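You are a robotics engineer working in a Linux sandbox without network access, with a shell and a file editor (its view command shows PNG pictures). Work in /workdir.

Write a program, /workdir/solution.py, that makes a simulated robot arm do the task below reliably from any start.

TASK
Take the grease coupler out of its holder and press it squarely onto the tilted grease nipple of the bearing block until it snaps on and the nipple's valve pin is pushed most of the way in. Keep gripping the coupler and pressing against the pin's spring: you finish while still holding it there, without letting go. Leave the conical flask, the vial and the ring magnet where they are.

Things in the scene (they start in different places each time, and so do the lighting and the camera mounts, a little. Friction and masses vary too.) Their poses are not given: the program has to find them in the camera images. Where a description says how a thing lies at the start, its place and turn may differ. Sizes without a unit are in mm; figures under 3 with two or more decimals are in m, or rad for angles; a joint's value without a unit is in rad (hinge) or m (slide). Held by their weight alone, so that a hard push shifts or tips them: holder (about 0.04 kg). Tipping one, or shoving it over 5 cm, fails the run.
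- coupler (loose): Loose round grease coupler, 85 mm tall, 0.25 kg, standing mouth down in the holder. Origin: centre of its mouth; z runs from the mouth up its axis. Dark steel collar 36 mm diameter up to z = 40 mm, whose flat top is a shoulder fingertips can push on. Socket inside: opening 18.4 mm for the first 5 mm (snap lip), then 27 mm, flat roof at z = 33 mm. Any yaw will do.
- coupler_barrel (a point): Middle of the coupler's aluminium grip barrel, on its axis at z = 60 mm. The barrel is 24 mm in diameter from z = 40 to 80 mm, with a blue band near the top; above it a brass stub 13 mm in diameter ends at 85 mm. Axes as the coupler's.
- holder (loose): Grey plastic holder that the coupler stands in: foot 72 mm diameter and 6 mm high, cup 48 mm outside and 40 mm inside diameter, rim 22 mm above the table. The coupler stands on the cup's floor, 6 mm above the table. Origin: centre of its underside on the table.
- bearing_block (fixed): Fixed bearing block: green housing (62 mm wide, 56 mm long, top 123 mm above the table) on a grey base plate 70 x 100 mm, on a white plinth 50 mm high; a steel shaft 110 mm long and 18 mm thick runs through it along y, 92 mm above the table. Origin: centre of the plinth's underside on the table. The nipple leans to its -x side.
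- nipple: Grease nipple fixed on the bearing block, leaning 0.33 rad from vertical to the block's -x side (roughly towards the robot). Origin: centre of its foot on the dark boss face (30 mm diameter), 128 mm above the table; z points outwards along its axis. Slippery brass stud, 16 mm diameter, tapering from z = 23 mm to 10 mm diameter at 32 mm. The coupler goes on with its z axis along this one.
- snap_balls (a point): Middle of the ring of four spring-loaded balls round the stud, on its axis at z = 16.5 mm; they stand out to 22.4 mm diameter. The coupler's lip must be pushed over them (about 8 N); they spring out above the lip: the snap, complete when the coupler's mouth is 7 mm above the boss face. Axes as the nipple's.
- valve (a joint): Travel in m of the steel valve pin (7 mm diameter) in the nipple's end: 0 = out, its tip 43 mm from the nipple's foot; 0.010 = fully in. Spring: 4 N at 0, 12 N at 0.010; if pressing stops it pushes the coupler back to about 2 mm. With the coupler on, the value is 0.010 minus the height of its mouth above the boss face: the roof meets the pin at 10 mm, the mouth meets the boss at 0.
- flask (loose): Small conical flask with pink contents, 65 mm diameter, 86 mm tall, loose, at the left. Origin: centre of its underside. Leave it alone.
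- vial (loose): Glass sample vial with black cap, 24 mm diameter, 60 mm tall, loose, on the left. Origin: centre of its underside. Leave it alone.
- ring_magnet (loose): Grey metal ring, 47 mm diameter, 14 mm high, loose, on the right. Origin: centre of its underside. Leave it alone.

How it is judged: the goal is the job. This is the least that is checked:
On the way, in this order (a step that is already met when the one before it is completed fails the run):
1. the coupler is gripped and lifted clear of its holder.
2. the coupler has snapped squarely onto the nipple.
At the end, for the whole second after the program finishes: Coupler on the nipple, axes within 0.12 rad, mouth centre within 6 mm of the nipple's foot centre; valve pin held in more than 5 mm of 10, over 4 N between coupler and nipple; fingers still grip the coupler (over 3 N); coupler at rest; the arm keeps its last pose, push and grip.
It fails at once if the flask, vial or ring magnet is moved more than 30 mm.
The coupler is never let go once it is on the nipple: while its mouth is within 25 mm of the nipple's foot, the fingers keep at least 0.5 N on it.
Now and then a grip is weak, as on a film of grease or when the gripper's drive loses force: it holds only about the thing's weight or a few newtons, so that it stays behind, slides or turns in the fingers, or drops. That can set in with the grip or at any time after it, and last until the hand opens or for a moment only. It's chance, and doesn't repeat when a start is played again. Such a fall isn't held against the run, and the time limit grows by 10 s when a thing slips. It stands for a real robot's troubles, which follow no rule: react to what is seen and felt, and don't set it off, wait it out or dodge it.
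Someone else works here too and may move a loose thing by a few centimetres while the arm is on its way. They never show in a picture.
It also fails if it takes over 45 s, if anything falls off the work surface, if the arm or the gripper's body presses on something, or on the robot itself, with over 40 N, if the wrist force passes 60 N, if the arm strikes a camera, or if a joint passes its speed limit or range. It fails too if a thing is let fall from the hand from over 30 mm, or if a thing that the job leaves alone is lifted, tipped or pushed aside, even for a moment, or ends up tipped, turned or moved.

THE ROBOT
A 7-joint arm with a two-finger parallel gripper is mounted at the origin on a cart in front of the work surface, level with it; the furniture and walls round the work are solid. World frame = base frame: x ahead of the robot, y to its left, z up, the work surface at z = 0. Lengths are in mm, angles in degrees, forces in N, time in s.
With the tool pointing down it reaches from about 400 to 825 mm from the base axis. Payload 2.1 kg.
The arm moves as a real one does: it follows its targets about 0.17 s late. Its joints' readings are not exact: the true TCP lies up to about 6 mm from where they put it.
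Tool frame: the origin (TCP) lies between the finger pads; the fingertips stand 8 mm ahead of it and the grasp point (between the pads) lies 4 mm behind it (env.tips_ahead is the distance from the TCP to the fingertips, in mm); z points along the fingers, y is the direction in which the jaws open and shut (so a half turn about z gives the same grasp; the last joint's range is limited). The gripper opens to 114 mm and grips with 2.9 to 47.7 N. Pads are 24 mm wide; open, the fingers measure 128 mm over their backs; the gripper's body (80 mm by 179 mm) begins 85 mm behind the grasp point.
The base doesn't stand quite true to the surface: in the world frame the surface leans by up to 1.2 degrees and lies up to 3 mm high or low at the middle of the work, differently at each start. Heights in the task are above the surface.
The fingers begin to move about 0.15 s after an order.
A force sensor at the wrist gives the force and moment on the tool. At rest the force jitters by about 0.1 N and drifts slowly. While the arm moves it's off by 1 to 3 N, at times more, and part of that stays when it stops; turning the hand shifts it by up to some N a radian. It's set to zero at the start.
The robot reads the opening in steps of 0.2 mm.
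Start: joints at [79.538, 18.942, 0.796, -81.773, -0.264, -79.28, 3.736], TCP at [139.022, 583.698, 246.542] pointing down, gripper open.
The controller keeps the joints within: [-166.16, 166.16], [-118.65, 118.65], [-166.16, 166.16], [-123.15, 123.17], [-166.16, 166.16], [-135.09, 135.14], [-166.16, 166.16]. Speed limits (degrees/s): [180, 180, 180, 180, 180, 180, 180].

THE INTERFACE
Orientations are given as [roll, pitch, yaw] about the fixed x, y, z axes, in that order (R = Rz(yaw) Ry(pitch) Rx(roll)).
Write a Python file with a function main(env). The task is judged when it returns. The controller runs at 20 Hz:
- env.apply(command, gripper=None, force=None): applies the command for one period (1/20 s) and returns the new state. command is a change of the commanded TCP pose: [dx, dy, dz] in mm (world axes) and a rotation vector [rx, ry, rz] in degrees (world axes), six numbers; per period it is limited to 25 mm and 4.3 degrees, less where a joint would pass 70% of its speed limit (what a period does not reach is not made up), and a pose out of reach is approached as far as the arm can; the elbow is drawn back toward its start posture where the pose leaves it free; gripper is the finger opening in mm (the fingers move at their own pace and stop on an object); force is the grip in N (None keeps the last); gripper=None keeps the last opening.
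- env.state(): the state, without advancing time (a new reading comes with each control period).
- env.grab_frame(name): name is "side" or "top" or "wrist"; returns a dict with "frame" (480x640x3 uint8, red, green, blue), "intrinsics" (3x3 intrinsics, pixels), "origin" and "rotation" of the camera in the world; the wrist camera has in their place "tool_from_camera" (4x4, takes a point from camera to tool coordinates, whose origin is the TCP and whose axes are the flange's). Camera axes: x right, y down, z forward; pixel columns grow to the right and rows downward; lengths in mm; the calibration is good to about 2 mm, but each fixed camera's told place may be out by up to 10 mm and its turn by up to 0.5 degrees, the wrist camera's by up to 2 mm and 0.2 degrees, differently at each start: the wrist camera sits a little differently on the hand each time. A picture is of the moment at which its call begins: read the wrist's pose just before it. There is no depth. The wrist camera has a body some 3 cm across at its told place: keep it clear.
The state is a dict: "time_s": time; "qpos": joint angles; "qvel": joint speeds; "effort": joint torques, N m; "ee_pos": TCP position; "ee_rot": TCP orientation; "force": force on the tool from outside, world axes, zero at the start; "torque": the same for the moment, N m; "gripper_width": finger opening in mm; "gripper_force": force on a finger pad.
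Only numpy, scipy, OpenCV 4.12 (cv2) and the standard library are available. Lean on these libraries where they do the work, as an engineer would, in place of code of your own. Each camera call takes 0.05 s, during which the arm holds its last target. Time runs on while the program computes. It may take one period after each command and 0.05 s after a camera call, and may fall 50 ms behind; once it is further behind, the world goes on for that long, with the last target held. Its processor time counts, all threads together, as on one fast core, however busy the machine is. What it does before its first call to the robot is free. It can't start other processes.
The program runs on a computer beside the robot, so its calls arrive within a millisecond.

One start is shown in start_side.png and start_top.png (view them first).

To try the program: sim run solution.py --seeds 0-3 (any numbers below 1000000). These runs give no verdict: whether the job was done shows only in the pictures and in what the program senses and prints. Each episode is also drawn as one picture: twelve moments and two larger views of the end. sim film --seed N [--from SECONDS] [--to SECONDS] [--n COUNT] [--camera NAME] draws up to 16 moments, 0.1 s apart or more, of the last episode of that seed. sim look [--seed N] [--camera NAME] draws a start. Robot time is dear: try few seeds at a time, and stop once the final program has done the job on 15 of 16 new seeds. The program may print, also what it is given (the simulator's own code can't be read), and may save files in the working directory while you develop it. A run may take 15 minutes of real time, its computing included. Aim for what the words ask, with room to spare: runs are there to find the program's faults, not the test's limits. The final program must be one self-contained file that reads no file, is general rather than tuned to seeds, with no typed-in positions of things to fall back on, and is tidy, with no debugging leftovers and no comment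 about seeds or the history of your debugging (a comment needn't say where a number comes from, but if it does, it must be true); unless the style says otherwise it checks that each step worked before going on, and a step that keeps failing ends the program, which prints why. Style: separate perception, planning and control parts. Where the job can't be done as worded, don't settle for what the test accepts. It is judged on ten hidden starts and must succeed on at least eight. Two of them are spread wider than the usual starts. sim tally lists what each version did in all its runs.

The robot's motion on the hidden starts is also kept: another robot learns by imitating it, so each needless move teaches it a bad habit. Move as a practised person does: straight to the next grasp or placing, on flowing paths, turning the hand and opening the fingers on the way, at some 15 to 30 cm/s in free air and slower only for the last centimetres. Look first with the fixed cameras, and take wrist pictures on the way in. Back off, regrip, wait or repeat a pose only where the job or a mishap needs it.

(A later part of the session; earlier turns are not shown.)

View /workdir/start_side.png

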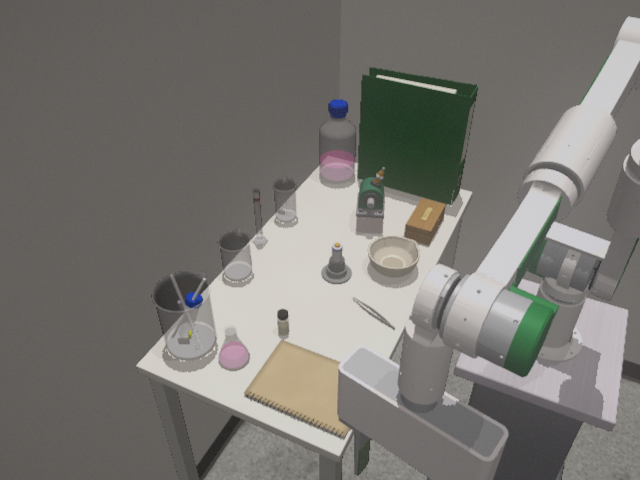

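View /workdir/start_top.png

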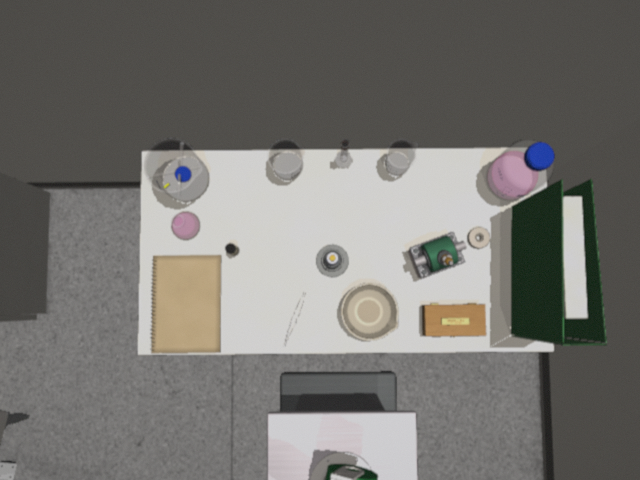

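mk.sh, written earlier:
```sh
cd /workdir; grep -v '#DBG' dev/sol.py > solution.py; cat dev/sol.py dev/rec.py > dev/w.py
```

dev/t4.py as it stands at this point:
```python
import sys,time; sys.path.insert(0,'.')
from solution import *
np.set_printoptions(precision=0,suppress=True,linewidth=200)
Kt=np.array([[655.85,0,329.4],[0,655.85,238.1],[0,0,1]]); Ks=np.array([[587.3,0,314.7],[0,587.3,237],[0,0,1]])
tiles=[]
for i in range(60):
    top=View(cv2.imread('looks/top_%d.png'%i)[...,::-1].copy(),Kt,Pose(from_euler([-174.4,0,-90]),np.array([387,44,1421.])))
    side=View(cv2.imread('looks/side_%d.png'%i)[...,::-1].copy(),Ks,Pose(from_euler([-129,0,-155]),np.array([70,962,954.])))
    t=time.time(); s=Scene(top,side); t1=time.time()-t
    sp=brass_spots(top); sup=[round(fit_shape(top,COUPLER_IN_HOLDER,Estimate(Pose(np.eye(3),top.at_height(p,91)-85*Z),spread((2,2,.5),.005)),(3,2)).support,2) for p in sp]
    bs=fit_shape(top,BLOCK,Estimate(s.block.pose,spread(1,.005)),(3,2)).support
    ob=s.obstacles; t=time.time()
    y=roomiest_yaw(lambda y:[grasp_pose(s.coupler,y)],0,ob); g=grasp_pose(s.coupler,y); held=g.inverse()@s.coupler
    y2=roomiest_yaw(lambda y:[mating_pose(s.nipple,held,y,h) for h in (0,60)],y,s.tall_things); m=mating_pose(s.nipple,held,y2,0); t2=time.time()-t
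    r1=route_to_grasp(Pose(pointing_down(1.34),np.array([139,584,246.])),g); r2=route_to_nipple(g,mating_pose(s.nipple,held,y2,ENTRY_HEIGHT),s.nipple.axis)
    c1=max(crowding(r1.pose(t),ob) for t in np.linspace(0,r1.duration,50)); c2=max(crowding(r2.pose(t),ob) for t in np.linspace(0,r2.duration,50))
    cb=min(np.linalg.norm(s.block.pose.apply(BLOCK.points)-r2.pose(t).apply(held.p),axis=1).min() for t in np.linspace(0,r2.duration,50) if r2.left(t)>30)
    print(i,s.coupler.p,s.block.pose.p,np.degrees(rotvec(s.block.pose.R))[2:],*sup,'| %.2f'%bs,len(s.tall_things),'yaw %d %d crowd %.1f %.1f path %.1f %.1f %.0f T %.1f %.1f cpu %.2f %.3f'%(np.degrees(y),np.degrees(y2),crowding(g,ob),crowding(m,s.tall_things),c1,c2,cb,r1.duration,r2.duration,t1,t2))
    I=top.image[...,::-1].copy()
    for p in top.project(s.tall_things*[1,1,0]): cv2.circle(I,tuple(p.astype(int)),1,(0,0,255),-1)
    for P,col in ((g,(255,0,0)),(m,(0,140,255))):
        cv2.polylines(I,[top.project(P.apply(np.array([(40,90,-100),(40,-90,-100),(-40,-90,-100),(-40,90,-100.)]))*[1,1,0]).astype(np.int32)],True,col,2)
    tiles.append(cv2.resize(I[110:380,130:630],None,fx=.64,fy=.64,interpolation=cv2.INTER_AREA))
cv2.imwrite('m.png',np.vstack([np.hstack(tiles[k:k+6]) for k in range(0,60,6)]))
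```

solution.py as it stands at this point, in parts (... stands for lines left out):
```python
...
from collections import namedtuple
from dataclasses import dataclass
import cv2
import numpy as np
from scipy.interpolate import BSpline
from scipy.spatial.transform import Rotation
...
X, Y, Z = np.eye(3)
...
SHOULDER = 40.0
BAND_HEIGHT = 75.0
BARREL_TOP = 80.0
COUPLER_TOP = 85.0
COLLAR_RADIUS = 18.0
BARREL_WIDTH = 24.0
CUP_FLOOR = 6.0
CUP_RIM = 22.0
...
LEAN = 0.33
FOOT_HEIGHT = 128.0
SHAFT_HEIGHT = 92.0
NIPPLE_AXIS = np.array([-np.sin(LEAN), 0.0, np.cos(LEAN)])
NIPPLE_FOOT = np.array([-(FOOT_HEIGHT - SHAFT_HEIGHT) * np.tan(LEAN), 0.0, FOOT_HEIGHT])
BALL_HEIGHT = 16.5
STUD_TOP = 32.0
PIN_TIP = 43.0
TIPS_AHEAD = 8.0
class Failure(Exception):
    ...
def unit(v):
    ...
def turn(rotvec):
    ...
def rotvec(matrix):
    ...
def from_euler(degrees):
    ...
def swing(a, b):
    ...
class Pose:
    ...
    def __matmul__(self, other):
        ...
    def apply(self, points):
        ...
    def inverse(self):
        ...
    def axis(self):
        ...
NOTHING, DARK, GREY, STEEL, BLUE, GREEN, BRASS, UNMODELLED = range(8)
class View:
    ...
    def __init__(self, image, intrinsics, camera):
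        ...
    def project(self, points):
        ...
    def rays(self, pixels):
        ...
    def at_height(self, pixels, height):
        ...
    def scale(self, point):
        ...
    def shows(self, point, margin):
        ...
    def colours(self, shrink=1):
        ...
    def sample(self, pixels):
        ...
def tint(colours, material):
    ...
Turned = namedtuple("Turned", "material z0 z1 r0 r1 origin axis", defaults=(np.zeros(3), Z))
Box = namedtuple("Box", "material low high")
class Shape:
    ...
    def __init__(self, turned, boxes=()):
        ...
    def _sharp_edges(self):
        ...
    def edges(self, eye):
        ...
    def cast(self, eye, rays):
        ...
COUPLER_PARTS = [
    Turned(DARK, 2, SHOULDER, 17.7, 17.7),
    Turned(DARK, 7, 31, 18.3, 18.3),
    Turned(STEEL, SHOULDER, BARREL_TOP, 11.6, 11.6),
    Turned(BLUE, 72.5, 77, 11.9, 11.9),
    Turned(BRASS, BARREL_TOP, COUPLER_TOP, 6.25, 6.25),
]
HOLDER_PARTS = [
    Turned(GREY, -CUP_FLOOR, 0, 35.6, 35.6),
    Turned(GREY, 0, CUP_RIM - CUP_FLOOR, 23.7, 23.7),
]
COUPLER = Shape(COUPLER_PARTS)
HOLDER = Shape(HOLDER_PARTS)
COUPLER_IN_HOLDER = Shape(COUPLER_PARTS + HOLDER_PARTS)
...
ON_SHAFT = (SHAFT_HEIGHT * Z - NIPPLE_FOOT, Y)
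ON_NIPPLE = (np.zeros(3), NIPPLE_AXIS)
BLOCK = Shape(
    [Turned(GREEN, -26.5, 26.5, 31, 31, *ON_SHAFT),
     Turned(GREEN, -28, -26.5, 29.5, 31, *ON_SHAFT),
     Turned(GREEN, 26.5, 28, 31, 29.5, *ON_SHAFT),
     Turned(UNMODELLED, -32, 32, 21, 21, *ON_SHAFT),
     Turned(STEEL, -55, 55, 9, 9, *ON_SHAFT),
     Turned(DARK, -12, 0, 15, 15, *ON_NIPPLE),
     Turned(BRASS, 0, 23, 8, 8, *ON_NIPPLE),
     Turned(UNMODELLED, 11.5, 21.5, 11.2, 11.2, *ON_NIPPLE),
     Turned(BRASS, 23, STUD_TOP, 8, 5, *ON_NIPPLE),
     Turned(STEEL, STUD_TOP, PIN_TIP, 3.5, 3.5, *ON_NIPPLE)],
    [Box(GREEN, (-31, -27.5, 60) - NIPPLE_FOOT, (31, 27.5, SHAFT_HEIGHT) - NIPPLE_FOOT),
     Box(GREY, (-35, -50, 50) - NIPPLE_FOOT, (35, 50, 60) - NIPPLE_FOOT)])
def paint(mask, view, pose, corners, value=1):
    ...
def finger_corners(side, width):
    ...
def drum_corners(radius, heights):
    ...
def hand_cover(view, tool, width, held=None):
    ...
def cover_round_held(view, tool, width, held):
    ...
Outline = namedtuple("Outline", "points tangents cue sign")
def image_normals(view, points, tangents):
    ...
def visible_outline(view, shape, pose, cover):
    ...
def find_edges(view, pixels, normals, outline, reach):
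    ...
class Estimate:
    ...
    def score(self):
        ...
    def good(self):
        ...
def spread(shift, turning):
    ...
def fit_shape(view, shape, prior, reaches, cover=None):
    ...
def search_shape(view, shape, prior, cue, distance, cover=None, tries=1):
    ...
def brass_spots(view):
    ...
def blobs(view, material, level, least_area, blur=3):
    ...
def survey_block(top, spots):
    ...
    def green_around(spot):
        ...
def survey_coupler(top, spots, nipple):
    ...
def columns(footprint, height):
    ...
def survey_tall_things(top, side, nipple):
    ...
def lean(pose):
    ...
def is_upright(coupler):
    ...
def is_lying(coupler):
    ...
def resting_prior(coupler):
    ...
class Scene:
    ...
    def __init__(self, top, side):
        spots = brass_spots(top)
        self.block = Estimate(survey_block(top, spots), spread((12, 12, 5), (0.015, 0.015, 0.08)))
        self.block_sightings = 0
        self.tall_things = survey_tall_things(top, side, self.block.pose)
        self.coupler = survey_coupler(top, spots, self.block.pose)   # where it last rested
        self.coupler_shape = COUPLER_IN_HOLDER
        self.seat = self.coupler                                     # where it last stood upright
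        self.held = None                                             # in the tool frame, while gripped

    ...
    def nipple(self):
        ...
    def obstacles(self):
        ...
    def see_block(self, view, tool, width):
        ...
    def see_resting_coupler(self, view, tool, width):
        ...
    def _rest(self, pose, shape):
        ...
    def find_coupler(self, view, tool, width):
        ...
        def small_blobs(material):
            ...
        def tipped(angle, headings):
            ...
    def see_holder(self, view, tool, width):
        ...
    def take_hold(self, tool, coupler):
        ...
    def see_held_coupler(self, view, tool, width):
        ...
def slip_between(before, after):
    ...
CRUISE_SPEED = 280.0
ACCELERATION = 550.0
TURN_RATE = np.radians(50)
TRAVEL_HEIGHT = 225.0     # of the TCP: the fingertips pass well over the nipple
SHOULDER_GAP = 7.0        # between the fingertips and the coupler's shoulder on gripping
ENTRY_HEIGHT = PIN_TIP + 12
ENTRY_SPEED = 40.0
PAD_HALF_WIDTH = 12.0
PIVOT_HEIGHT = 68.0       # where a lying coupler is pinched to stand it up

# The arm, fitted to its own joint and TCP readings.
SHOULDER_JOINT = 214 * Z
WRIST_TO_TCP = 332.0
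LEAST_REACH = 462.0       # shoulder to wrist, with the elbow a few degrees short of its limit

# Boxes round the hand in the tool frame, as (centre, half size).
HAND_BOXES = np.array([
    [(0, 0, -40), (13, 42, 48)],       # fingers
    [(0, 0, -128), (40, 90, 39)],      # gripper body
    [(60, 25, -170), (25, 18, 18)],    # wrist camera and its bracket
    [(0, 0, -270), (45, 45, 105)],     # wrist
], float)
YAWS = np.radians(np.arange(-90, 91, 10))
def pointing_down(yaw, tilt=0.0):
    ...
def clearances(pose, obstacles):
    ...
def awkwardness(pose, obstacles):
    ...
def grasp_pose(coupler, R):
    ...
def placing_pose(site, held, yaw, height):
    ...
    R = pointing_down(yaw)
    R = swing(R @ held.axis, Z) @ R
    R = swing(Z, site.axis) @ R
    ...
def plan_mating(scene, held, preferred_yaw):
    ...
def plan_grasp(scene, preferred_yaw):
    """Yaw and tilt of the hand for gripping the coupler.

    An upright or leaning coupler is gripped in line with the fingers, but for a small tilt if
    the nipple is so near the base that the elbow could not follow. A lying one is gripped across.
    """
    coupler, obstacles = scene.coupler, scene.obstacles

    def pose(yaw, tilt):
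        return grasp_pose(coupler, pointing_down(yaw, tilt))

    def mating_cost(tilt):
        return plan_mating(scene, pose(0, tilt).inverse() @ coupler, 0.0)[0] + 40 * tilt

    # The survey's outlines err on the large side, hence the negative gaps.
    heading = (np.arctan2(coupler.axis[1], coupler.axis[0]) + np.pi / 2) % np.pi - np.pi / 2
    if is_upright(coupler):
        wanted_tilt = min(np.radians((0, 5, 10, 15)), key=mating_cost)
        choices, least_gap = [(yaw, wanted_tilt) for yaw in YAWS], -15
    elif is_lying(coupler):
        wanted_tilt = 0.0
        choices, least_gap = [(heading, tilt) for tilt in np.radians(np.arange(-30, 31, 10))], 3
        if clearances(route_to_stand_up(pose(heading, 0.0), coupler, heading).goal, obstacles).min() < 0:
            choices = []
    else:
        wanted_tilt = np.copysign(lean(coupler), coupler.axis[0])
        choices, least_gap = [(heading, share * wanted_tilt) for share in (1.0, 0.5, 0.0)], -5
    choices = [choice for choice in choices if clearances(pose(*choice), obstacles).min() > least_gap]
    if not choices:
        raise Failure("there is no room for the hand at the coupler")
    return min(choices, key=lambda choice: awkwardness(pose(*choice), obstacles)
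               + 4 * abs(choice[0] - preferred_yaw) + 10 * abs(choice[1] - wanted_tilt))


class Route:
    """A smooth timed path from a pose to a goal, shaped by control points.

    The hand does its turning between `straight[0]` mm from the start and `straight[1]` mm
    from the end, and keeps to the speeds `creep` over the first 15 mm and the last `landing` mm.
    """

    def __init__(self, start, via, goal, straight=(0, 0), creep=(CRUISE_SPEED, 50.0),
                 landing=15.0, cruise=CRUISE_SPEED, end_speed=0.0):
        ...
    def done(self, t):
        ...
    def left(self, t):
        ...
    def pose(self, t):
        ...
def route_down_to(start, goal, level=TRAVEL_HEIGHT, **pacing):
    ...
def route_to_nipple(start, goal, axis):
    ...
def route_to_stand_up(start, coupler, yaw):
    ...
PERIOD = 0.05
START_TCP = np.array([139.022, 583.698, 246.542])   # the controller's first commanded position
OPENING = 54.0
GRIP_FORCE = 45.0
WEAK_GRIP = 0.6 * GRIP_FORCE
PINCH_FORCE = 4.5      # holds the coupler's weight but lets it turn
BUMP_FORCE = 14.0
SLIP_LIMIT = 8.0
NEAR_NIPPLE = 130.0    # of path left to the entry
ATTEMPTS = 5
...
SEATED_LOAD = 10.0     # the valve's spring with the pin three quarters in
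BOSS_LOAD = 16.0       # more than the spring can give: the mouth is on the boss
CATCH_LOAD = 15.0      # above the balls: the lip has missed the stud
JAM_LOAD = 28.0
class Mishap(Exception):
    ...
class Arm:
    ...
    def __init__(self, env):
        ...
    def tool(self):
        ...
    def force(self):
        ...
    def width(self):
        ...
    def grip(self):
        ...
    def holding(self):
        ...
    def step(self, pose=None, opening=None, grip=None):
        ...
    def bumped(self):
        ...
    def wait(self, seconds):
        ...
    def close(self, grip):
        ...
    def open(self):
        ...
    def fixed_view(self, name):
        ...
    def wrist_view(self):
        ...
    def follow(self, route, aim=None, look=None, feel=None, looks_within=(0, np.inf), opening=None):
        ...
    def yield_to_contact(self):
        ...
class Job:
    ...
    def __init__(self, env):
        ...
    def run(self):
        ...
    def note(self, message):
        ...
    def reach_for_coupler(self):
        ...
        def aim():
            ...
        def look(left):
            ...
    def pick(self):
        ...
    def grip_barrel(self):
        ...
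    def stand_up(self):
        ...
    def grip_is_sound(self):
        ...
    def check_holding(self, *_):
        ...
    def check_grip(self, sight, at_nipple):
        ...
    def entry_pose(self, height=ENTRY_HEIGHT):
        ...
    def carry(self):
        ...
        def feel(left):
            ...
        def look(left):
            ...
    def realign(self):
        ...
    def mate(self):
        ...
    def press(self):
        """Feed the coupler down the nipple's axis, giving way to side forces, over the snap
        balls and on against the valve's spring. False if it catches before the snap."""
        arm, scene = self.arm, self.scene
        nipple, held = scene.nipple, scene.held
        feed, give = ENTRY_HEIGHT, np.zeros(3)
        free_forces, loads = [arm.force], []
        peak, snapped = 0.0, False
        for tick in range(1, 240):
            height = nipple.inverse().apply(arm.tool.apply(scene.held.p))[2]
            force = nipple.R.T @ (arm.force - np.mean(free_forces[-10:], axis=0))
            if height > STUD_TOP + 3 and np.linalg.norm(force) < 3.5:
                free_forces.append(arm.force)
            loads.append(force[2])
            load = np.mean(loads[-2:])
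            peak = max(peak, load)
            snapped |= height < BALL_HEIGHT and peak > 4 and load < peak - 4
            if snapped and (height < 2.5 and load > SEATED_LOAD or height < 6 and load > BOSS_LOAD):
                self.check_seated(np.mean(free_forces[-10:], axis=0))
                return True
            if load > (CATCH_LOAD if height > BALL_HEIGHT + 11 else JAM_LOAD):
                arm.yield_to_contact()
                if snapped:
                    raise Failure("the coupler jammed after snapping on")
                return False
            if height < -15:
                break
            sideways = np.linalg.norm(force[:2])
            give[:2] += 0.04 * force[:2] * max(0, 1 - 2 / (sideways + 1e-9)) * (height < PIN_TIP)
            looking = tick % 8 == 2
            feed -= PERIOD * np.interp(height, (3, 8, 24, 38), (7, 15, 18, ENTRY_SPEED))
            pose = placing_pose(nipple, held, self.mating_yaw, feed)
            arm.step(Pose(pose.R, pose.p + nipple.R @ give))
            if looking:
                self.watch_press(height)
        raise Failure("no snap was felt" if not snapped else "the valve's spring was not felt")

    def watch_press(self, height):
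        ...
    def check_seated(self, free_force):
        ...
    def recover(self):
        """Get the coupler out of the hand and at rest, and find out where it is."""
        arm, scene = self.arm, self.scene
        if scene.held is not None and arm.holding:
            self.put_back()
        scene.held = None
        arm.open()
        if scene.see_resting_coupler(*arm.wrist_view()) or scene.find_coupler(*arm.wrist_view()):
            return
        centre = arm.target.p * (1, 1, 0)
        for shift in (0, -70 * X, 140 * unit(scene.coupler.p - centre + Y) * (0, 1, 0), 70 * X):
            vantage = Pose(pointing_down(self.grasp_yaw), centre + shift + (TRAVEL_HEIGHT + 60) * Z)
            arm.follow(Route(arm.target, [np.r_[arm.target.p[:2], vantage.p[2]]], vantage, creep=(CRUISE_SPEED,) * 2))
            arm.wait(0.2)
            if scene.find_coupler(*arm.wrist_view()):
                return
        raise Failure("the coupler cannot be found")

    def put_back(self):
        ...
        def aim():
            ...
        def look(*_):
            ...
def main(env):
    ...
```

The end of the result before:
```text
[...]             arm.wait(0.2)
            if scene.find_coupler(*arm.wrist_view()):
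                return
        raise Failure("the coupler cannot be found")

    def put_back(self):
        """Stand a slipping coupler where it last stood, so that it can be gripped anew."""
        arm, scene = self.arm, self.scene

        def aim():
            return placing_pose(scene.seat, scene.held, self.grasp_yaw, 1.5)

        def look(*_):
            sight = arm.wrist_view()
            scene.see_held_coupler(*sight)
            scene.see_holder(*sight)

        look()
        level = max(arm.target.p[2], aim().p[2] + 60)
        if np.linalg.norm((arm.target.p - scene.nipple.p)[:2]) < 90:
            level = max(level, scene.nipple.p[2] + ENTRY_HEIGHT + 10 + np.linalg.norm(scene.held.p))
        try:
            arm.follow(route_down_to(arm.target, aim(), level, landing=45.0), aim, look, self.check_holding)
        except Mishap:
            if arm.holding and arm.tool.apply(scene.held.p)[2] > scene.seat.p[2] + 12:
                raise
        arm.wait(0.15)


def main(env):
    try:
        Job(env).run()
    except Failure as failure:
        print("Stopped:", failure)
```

```bash
cd /workdir; python3 - <<'E'
s=open('dev/sol.py').read()
def rep(a,b):
    global s
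    assert s.count(a)==1,(a,s.count(a)); s=s.replace(a,b)
rep("np.linalg.norm(force) < 3.5","np.linalg.norm(force) < 5")
rep('''        centre = arm.target.p * (1, 1, 0)
        for shift in (0, -70 * X, 140 * unit(scene.coupler.p - centre + Y) * (0, 1, 0), 70 * X):
            vantage = Pose(pointing_down(self.grasp_yaw), centre + shift + (TRAVEL_HEIGHT + 60) * Z)
''','''        for vantage in vantage_poses(scene, arm.target.p, self.grasp_yaw):
''')
rep('''class Route:''','''def vantage_poses(scene, place, yaw):
    """Hand poses, high over a place and round it, from which to look for a fallen coupler."""
    centre = np.r_[place[:2], TRAVEL_HEIGHT + 60]
    poses = [Pose(pointing_down(yaw), centre + shift) for shift in (0 * X, -70 * X, 130 * Y, 70 * X, -130 * Y)]
    return [pose for pose in poses if clearances(pose, scene.tall_things).min() > 15]


class Route:''')
rep("    # The survey's outlines err on the large side, hence the negative gaps.\n","")
rep("    choices = [choice for choice in choices if","    # A negative least gap allows for the survey's outlines, which err on the large side.\n    choices = [choice for choice in choices if")
rep("        spots = brass_spots(top)\n","        spots = brass_spots(top)\n        if len(spots) < 2:\n            raise Failure(\"the overhead picture does not show both the coupler and the nipple\")\n")
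rep("# The arm, fitted to its own","# The arm's dimensions, fitted to its own")
rep("""            peak = max(peak, load)
""","""            peak = max(peak, load)
            # The snap shows as a rise of the load at the balls and a fall beyond them.
""")
open('dev/sol.py','w').write(s)
t=open('dev/t4.py').read()
a=t.index("    y=roomiest"); b=t.index("    r1=")
t=t[:a]+"    y,tl=plan_grasp(s,0.); g=grasp_pose(s.coupler,pointing_down(y,tl)); held=g.inverse()@s.coupler; y2=plan_mating(s,held,y)[1]; m=placing_pose(s.nipple,held,y2,0); t2=time.time()-t; crowding=lambda p,o:-clearances(p,o).min(); mating_pose=placing_pose; route_to_grasp=route_down_to\n"+t[b:]
t=t.replace("*sup,","max(sup),np.degrees(tl),")
open('dev/t4.py','w').write(t)
E
sh dev/mk.sh; OMP_NUM_THREADS=1 python3 dev/t4.py | cut -c1-150
```

View /workdir/m.png

```text
0 [ 544. -204.    6.] [561.  44. 128.] [-22.] 0.85 0.0 | 0.72 729 yaw 0 0 crowd -40.0 -40.0 path -40.0 -40.0 44 T 4.7 2.4 cpu 0.13 0.066
1 [496.  62.   6.] [ 511. -192.  128.] [23.] 0.83 0.0 | 0.77 1215 yaw 0 0 crowd -40.0 -40.0 path -40.0 -40.0 44 T 3.7 2.4 cpu 0.13 0.096
2 [ 492. -188.    6.] [589. 188. 128.] [-22.] 0.87 0.0 | 0.66 603 yaw 0 0 crowd -40.0 -40.0 path -40.0 -40.0 44 T 4.6 2.8 cpu 0.12 0.065
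3 [601.  61.   6.] [ 575. -197.  128.] [5.] 0.91 0.0 | 0.65 612 yaw 0 0 crowd -40.0 -40.0 path -40.0 -40.0 44 T 4.0 2.4 cpu 0.12 0.073
4 [ 487. -136.    6.] [550.  67. 128.] [-17.] 0.84 0.0 | 0.74 720 yaw 0 0 crowd -40.0 -40.0 path -40.0 -40.0 46 T 4.4 2.3 cpu 0.12 0.065
5 [559.  78.   6.] [ 471. -184.  128.] [-6.] 0.84 0.0 | 0.65 738 yaw 0 0 crowd -40.0 -40.0 path -40.0 -40.0 45 T 3.8 2.5 cpu 0.13 0.093
6 [ 553. -139.    6.] [556. 120. 128.] [-6.] 0.91 0.0 | 0.63 720 yaw 0 0 crowd -40.0 -40.0 path -40.0 -40.0 44 T 4.5 2.4 cpu 0.12 0.064
7 [588. 180.   6.] [ 488. -113.  128.] [-13.] 0.84 0.0 | 0.67 621 yaw 29 29 crowd -38.7 -40.0 path -38.7 -38.7 46 T 3.6 2.6 cpu 0.13 0.072
8 [ 517. -225.    6.] [442. 132. 128.] [15.] 0.76 5.0 | 0.75 729 yaw 40 40 crowd -27.6 -40.0 path -27.6 -27.6 43 T 4.8 2.7 cpu 0.13 0.067
9 [489.  54.   6.] [563. -48. 128.] [12.] 0.87 0.0 | 0.65 603 yaw -10 -10 crowd -35.6 -40.0 path -35.6 -35.6 46 T 3.7 2.0 cpu 0.13 0.054
10 [ 619. -223.    6.] [498.  32. 128.] [-13.] 0.83 0.0 | 0.69 612 yaw -10 -10 crowd -26.6 -40.0 path -26.6 -26.6 45 T 4.9 2.6 cpu 0.12 0.060
11 [ 437. -113.    6.] [434. 163. 128.] [-25.] 0.67 0.0 | 0.74 729 yaw 0 0 crowd -40.0 -40.0 path -40.0 -40.0 45 T 4.2 2.5 cpu 0.12 0.065
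12 [613.  51.   6.] [ 457. -122.  128.] [-6.] 0.89 5.0 | 0.56 711 yaw 0 0 crowd -40.0 -40.0 path -40.0 -40.0 43 T 4.0 2.4 cpu 0.13 0.081
13 [610. 198.   6.] [ 567. -212.  128.] [-12.] 0.88 0.0 | 0.69 612 yaw 59 59 crowd -32.2 -40.0 path -32.2 -32.2 45 T 3.6 2.9 cpu 0.12 0.076
14 [622. 210.   6.] [470. -64. 128.] [18.] 0.83 0.0 | 0.72 729 yaw -90 -90 crowd -14.5 -40.0 path -14.5 -14.5 42 T 4.9 2.7 cpu 0.13 0.055
15 [ 644. -235.    6.] [464.  86. 128.] [-21.] 0.67 0.0 | 0.73 720 yaw 70 70 crowd -31.2 -40.0 path -31.2 -31.2 44 T 5.0 2.9 cpu 0.13 0.063
16 [475. 159.   6.] [ 597. -212.  128.] [-8.] 0.89 0.0 | 0.70 729 yaw 0 0 crowd -40.0 -31.2 path -40.0 -40.0 44 T 3.4 2.7 cpu 0.12 0.093
17 [530. -35.   6.] [520. 126. 128.] [-5.] 0.86 0.0 | 0.74 738 yaw 0 0 crowd -40.0 -40.0 path -40.0 -40.0 44 T 4.1 2.2 cpu 0.13 0.067
18 [569. 101.   6.] [555. -48. 128.] [-19.] 0.82 0.0 | 0.67 729 yaw 0 0 crowd -40.0 -40.0 path -40.0 -40.0 43 T 3.8 2.1 cpu 0.13 0.062
19 [589. 172.   6.] [ 552. -215.  128.] [-19.] 0.83 0.0 | 0.58 711 yaw 50 50 crowd -40.0 -40.0 path -40.0 -40.0 44 T 3.6 2.8 cpu 0.13 0.092
20 [472. 101.   6.] [ 581. -114.  128.] [3.] 0.77 0.0 | 0.70 603 yaw 0 0 crowd -40.0 -40.0 path -40.0 -40.0 47 T 3.5 2.3 cpu 0.12 0.070
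21 [479. -13.   6.] [497. 176. 128.] [-20.] 0.79 0.0 | 0.76 711 yaw 0 0 crowd -40.0 -40.0 path -40.0 -40.0 46 T 3.9 2.3 cpu 0.13 0.065
22 [556. 109.   6.] [458. -85. 128.] [7.] 0.79 5.0 | 0.79 729 yaw 0 0 crowd -40.0 -40.0 path -40.0 -40.0 43 T 3.7 2.4 cpu 0.12 0.065
23 [610.  -3.   6.] [508.  74. 128.] [-19.] 0.87 0.0 | 0.72 711 yaw 0 0 crowd -40.0 -40.0 path -40.0 -40.0 44 T 4.2 2.2 cpu 0.12 0.062
24 [592.  54.   6.] [527. -89. 128.] [-1.] 0.86 0.0 | 0.76 720 yaw 0 0 crowd -39.0 -40.0 path -39.0 -39.0 45 T 4.0 2.2 cpu 0.12 0.059
25 [ 519. -223.    6.] [447. 190. 128.] [-6.] 0.8 0.0 | 0.78 747 yaw -59 -59 crowd -29.6 -40.0 path -29.6 -29.6 46 T 4.9 2.9 cpu 0.12 0.068
26 [ 517. -136.    6.] [444. 128. 128.] [8.] 0.84 5.0 | 0.76 729 yaw 0 0 crowd -40.0 -40.0 path -40.0 -40.0 45 T 4.4 2.5 cpu 0.12 0.064
27 [522.  22.   6.] [ 498. -195.  128.] [-3.] 0.9 0.0 | 0.58 594 yaw 0 0 crowd -40.0 -40.0 path -40.0 -40.0 42 T 3.9 2.3 cpu 0.12 0.085
28 [ 450. -174.    6.] [497. 185. 128.] [-20.] 0.89 0.0 | 0.82 630 yaw 0 0 crowd -40.0 -40.0 path -40.0 -40.0 43 T 4.5 2.7 cpu 0.13 0.069
29 [ 474. -211.    6.] [570.  12. 128.] [-10.] 0.88 0.0 | 0.76 738 yaw 0 0 crowd -40.0 -40.0 path -40.0 -40.0 42 T 4.7 2.3 cpu 0.12 0.069
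30 [ 544. -184.    6.] [548.  57. 128.] [3.] 0.87 0.0 | 0.65 711 yaw 0 0 crowd -40.0 -40.0 path -40.0 -40.0 43 T 4.7 2.3 cpu 0.13 0.067
31 [545. -18.   6.] [ 542. -186.  128.] [8.] 0.88 0.0 | 0.59 711 yaw 0 0 crowd -40.0 -40.0 path -40.0 -40.0 45 T 4.1 2.2 cpu 0.12 0.090
32 [511. 158.   6.] [506. -54. 128.] [-6.] 0.89 0.0 | 0.66 738 yaw 0 0 crowd -40.0 -40.0 path -40.0 -40.0 46 T 3.5 2.3 cpu 0.12 0.047
33 [489. 120.   6.] [ 541. -113.  128.] [-12.] 0.7 0.0 | 0.72 738 yaw 0 0 crowd -40.0 -40.0 path -40.0 -40.0 47 T 3.5 2.3 cpu 0.07 0.039
34 [ 607. -114.    6.] [513. 162. 128.] [8.] 0.85 0.0 | 0.67 603 yaw 0 0 crowd -40.0 -40.0 path -40.0 -40.0 45 T 4.5 2.5 cpu 0.07 0.038
35 [601.  36.   6.] [ 460. -158.  128.] [20.] 0.78 0.0 | 0.67 729 yaw 0 0 crowd -40.0 -40.0 path -40.0 -40.0 44 T 4.0 2.5 cpu 0.07 0.047
36 [ 463. -157.    6.] [472. 124. 128.] [-4.] 0.81 0.0 | 0.75 729 yaw 0 0 crowd -40.0 -40.0 path -40.0 -40.0 45 T 4.4 2.5 cpu 0.09 0.044
37 [472.  97.   6.] [ 501. -260.  128.] [10.] 0.86 0.0 | 0.73 702 yaw 0 80 crowd -40.0 -39.2 path -40.0 -39.9 42 T 3.6 3.0 cpu 0.08 0.064
38 [ 520. -122.    6.] [449.  41. 128.] [6.] 0.72 10.0 | 0.62 738 yaw 0 0 crowd -40.0 -40.0 path -40.0 -40.0 45 T 4.4 2.2 cpu 0.09 0.044
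39 [548. 135.   6.] [510. -47. 128.] [-9.] 0.88 0.0 | 0.75 729 yaw 0 0 crowd -40.0 -40.0 path -40.0 -40.0 45 T 3.6 2.2 cpu 0.08 0.040
40 [516. 100.   6.] [ 506. -154.  128.] [-22.] 0.72 0.0 | 0.65 729 yaw 0 0 crowd -40.0 -40.0 path -40.0 -40.0 42 T 3.6 2.3 cpu 0.08 0.055
41 [ 524. -100.    6.] [517. 101. 128.] [16.] 0.77 0.0 | 0.50 729 yaw 0 0 crowd -40.0 -40.0 path -40.0 -40.0 45 T 4.3 2.2 cpu 0.08 0.036
42 [566. -33.   6.] [513.  87. 128.] [9.] 0.73 0.0 | 0.60 693 yaw -20 -20 crowd -34.6 -40.0 path -34.6 -34.6 43 T 4.2 2.1 cpu 0.07 0.036
43 [ 545. -209.    6.] [479.  36. 128.] [18.] 0.86 5.0 | 0.85 711 yaw 0 0 crowd -34.3 -40.0 path -33.5 -33.6 43 T 4.8 2.4 cpu 0.08 0.048
44 [480.  -2.   6.] [495. 152. 128.] [23.] 0.9 0.0 | 0.83 612 yaw 0 0 crowd -40.0 -40.0 path -40.0 -40.0 42 T 3.9 2.1 cpu 0.07 0.049
45 [ 524. -217.    6.] [472.  35. 128.] [15.] 0.82 5.0 | 0.82 720 yaw 0 0 crowd -28.7 -40.0 path -26.9 -26.9 43 T 4.8 2.4 cpu 0.09 0.044
46 [631. -69.   6.] [510.  79. 128.] [7.] 0.81 0.0 | 0.74 603 yaw 0 0 crowd -40.0 -40.0 path -40.0 -40.0 42 T 4.4 2.3 cpu 0.08 0.042
47 [582. -69.   6.] [586. 149. 128.] [-17.] 0.82 0.0 | 0.63 621 yaw 0 0 crowd -40.0 -40.0 path -40.0 -40.0 42 T 4.3 2.3 cpu 0.09 0.044
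48 [506. -23.   6.] [442.  83. 128.] [10.] 0.84 10.0 | 0.74 720 yaw -29 -29 crowd -34.9 -40.0 path -34.9 -34.9 43 T 4.1 2.1 cpu 0.14 0.051
49 [ 497. -297.    6.] [552. 204. 128.] [4.] 0.76 0.0 | 0.76 738 yaw 59 59 crowd -3.9 -40.0 path -3.9 -3.9 43 T 5.0 3.1 cpu 0.16 0.107
50 [ 608. -218.    6.] [490. 165. 128.] [21.] 0.8 0.0 | 0.73 702 yaw 70 70 crowd -40.0 -40.0 path -40.0 -40.0 45 T 4.9 2.8 cpu 0.10 0.043
51 [566. 137.   6.] [ 514. -233.  128.] [-10.] 0.8 0.0 | 0.65 603 yaw 0 0 crowd -40.0 -23.5 path -40.0 -25.3 44 T 3.7 2.7 cpu 0.08 0.049
52 [523. 126.   6.] [ 478. -169.  128.] [-21.] 0.86 0.0 | 0.76 738 yaw 0 0 crowd -40.0 -40.0 path -40.0 -40.0 45 T 3.6 2.5 cpu 0.07 0.060
53 [509.  27.   6.] [ 531. -105.  128.] [20.] 0.84 0.0 | 0.73 738 yaw 0 0 crowd -29.6 -40.0 path -29.6 -29.6 43 T 3.9 2.1 cpu 0.10 0.058
54 [576.  48.   6.] [ 436. -232.  128.] [3.] 0.82 0.0 | 0.65 594 yaw 0 0 crowd -40.0 -25.5 path -40.0 -24.7 42 T 4.0 2.6 cpu 0.08 0.048
55 [604.  68.   6.] [528. -84. 128.] [-11.] 0.77 0.0 | 0.70 630 yaw 0 0 crowd -40.0 -40.0 path -40.0 -40.0 45 T 4.0 2.2 cpu 0.09 0.047
56 [573. -35.   6.] [558. 116. 128.] [12.] 0.9 0.0 | 0.78 711 yaw 0 0 crowd -40.0 -40.0 path -40.0 -40.0 43 T 4.2 2.1 cpu 0.07 0.037
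57 [ 459. -138.    6.] [464.  54. 128.] [-7.] 0.81 5.0 | 0.72 720 yaw 0 0 crowd -40.0 -40.0 path -40.0 -40.0 46 T 4.3 2.3 cpu 0.08 0.037
58 [537. 144.   6.] [ 521. -157.  128.] [-15.] 0.8 0.0 | 0.65 729 yaw 0 0 crowd -40.0 -40.0 path -40.0 -40.0 45 T 3.6 2.5 cpu 0.09 0.048
59 [469. 169.   6.] [ 559. -168.  128.] [-2.] 0.87 0.0 | 0.62 729 yaw 0 0 crowd -40.0 -40.0 path -40.0 -40.0 42 T 3.4 2.6 cpu 0.07 0.051
```

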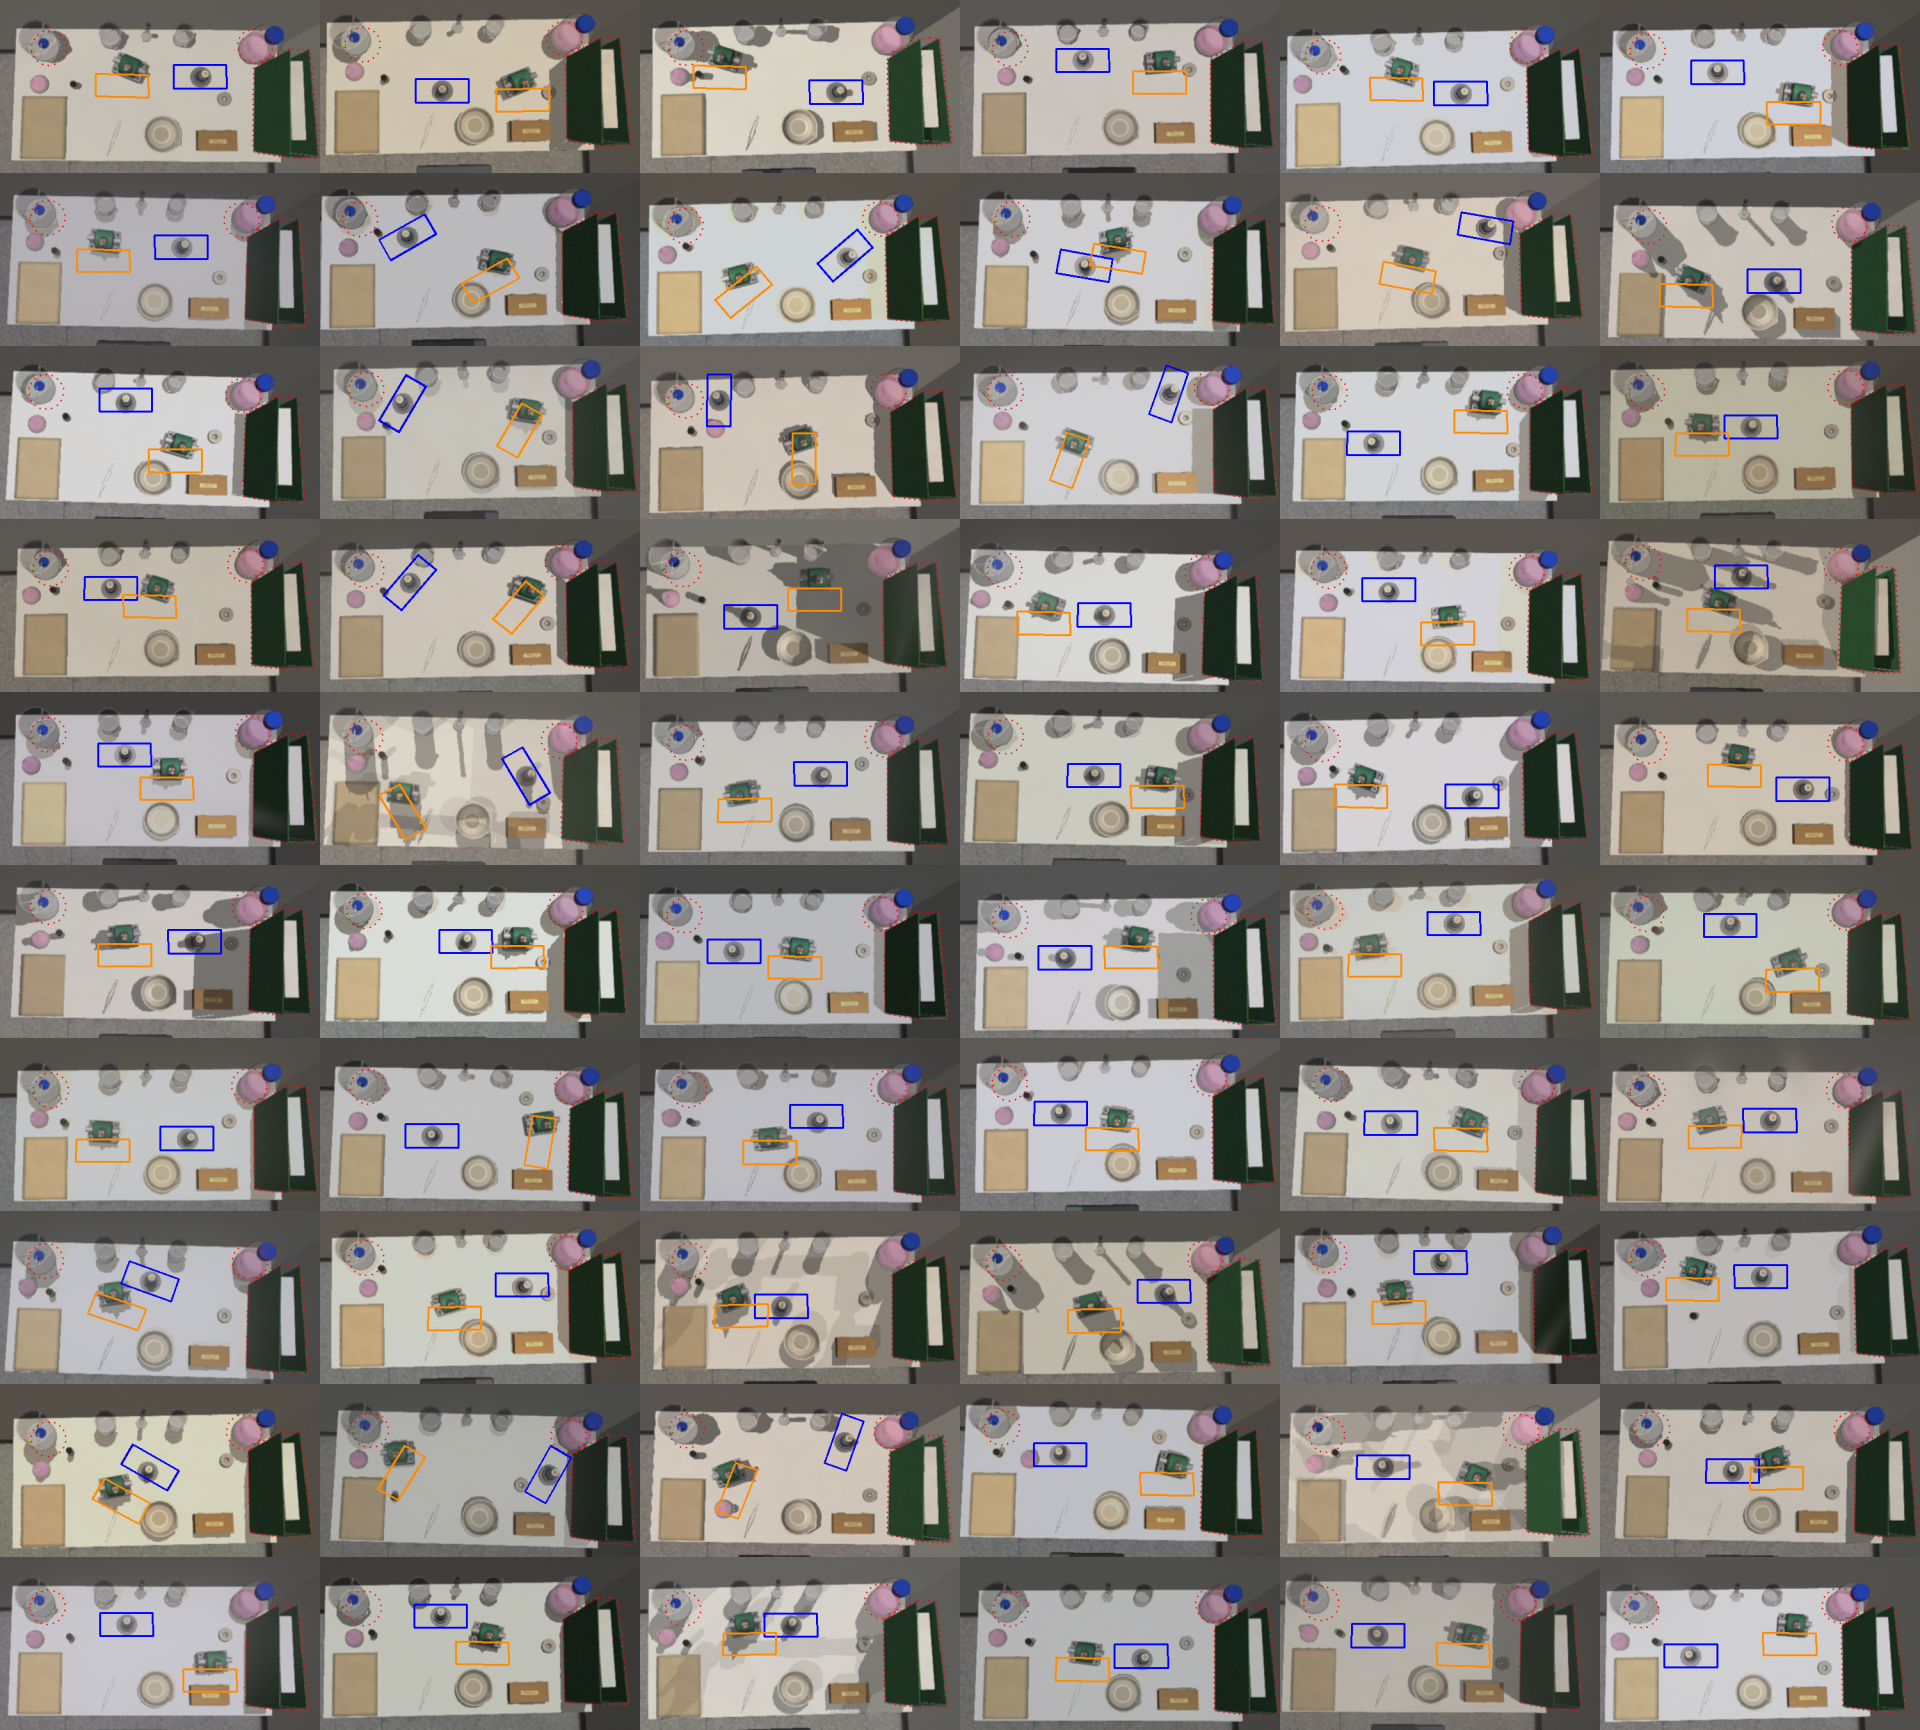

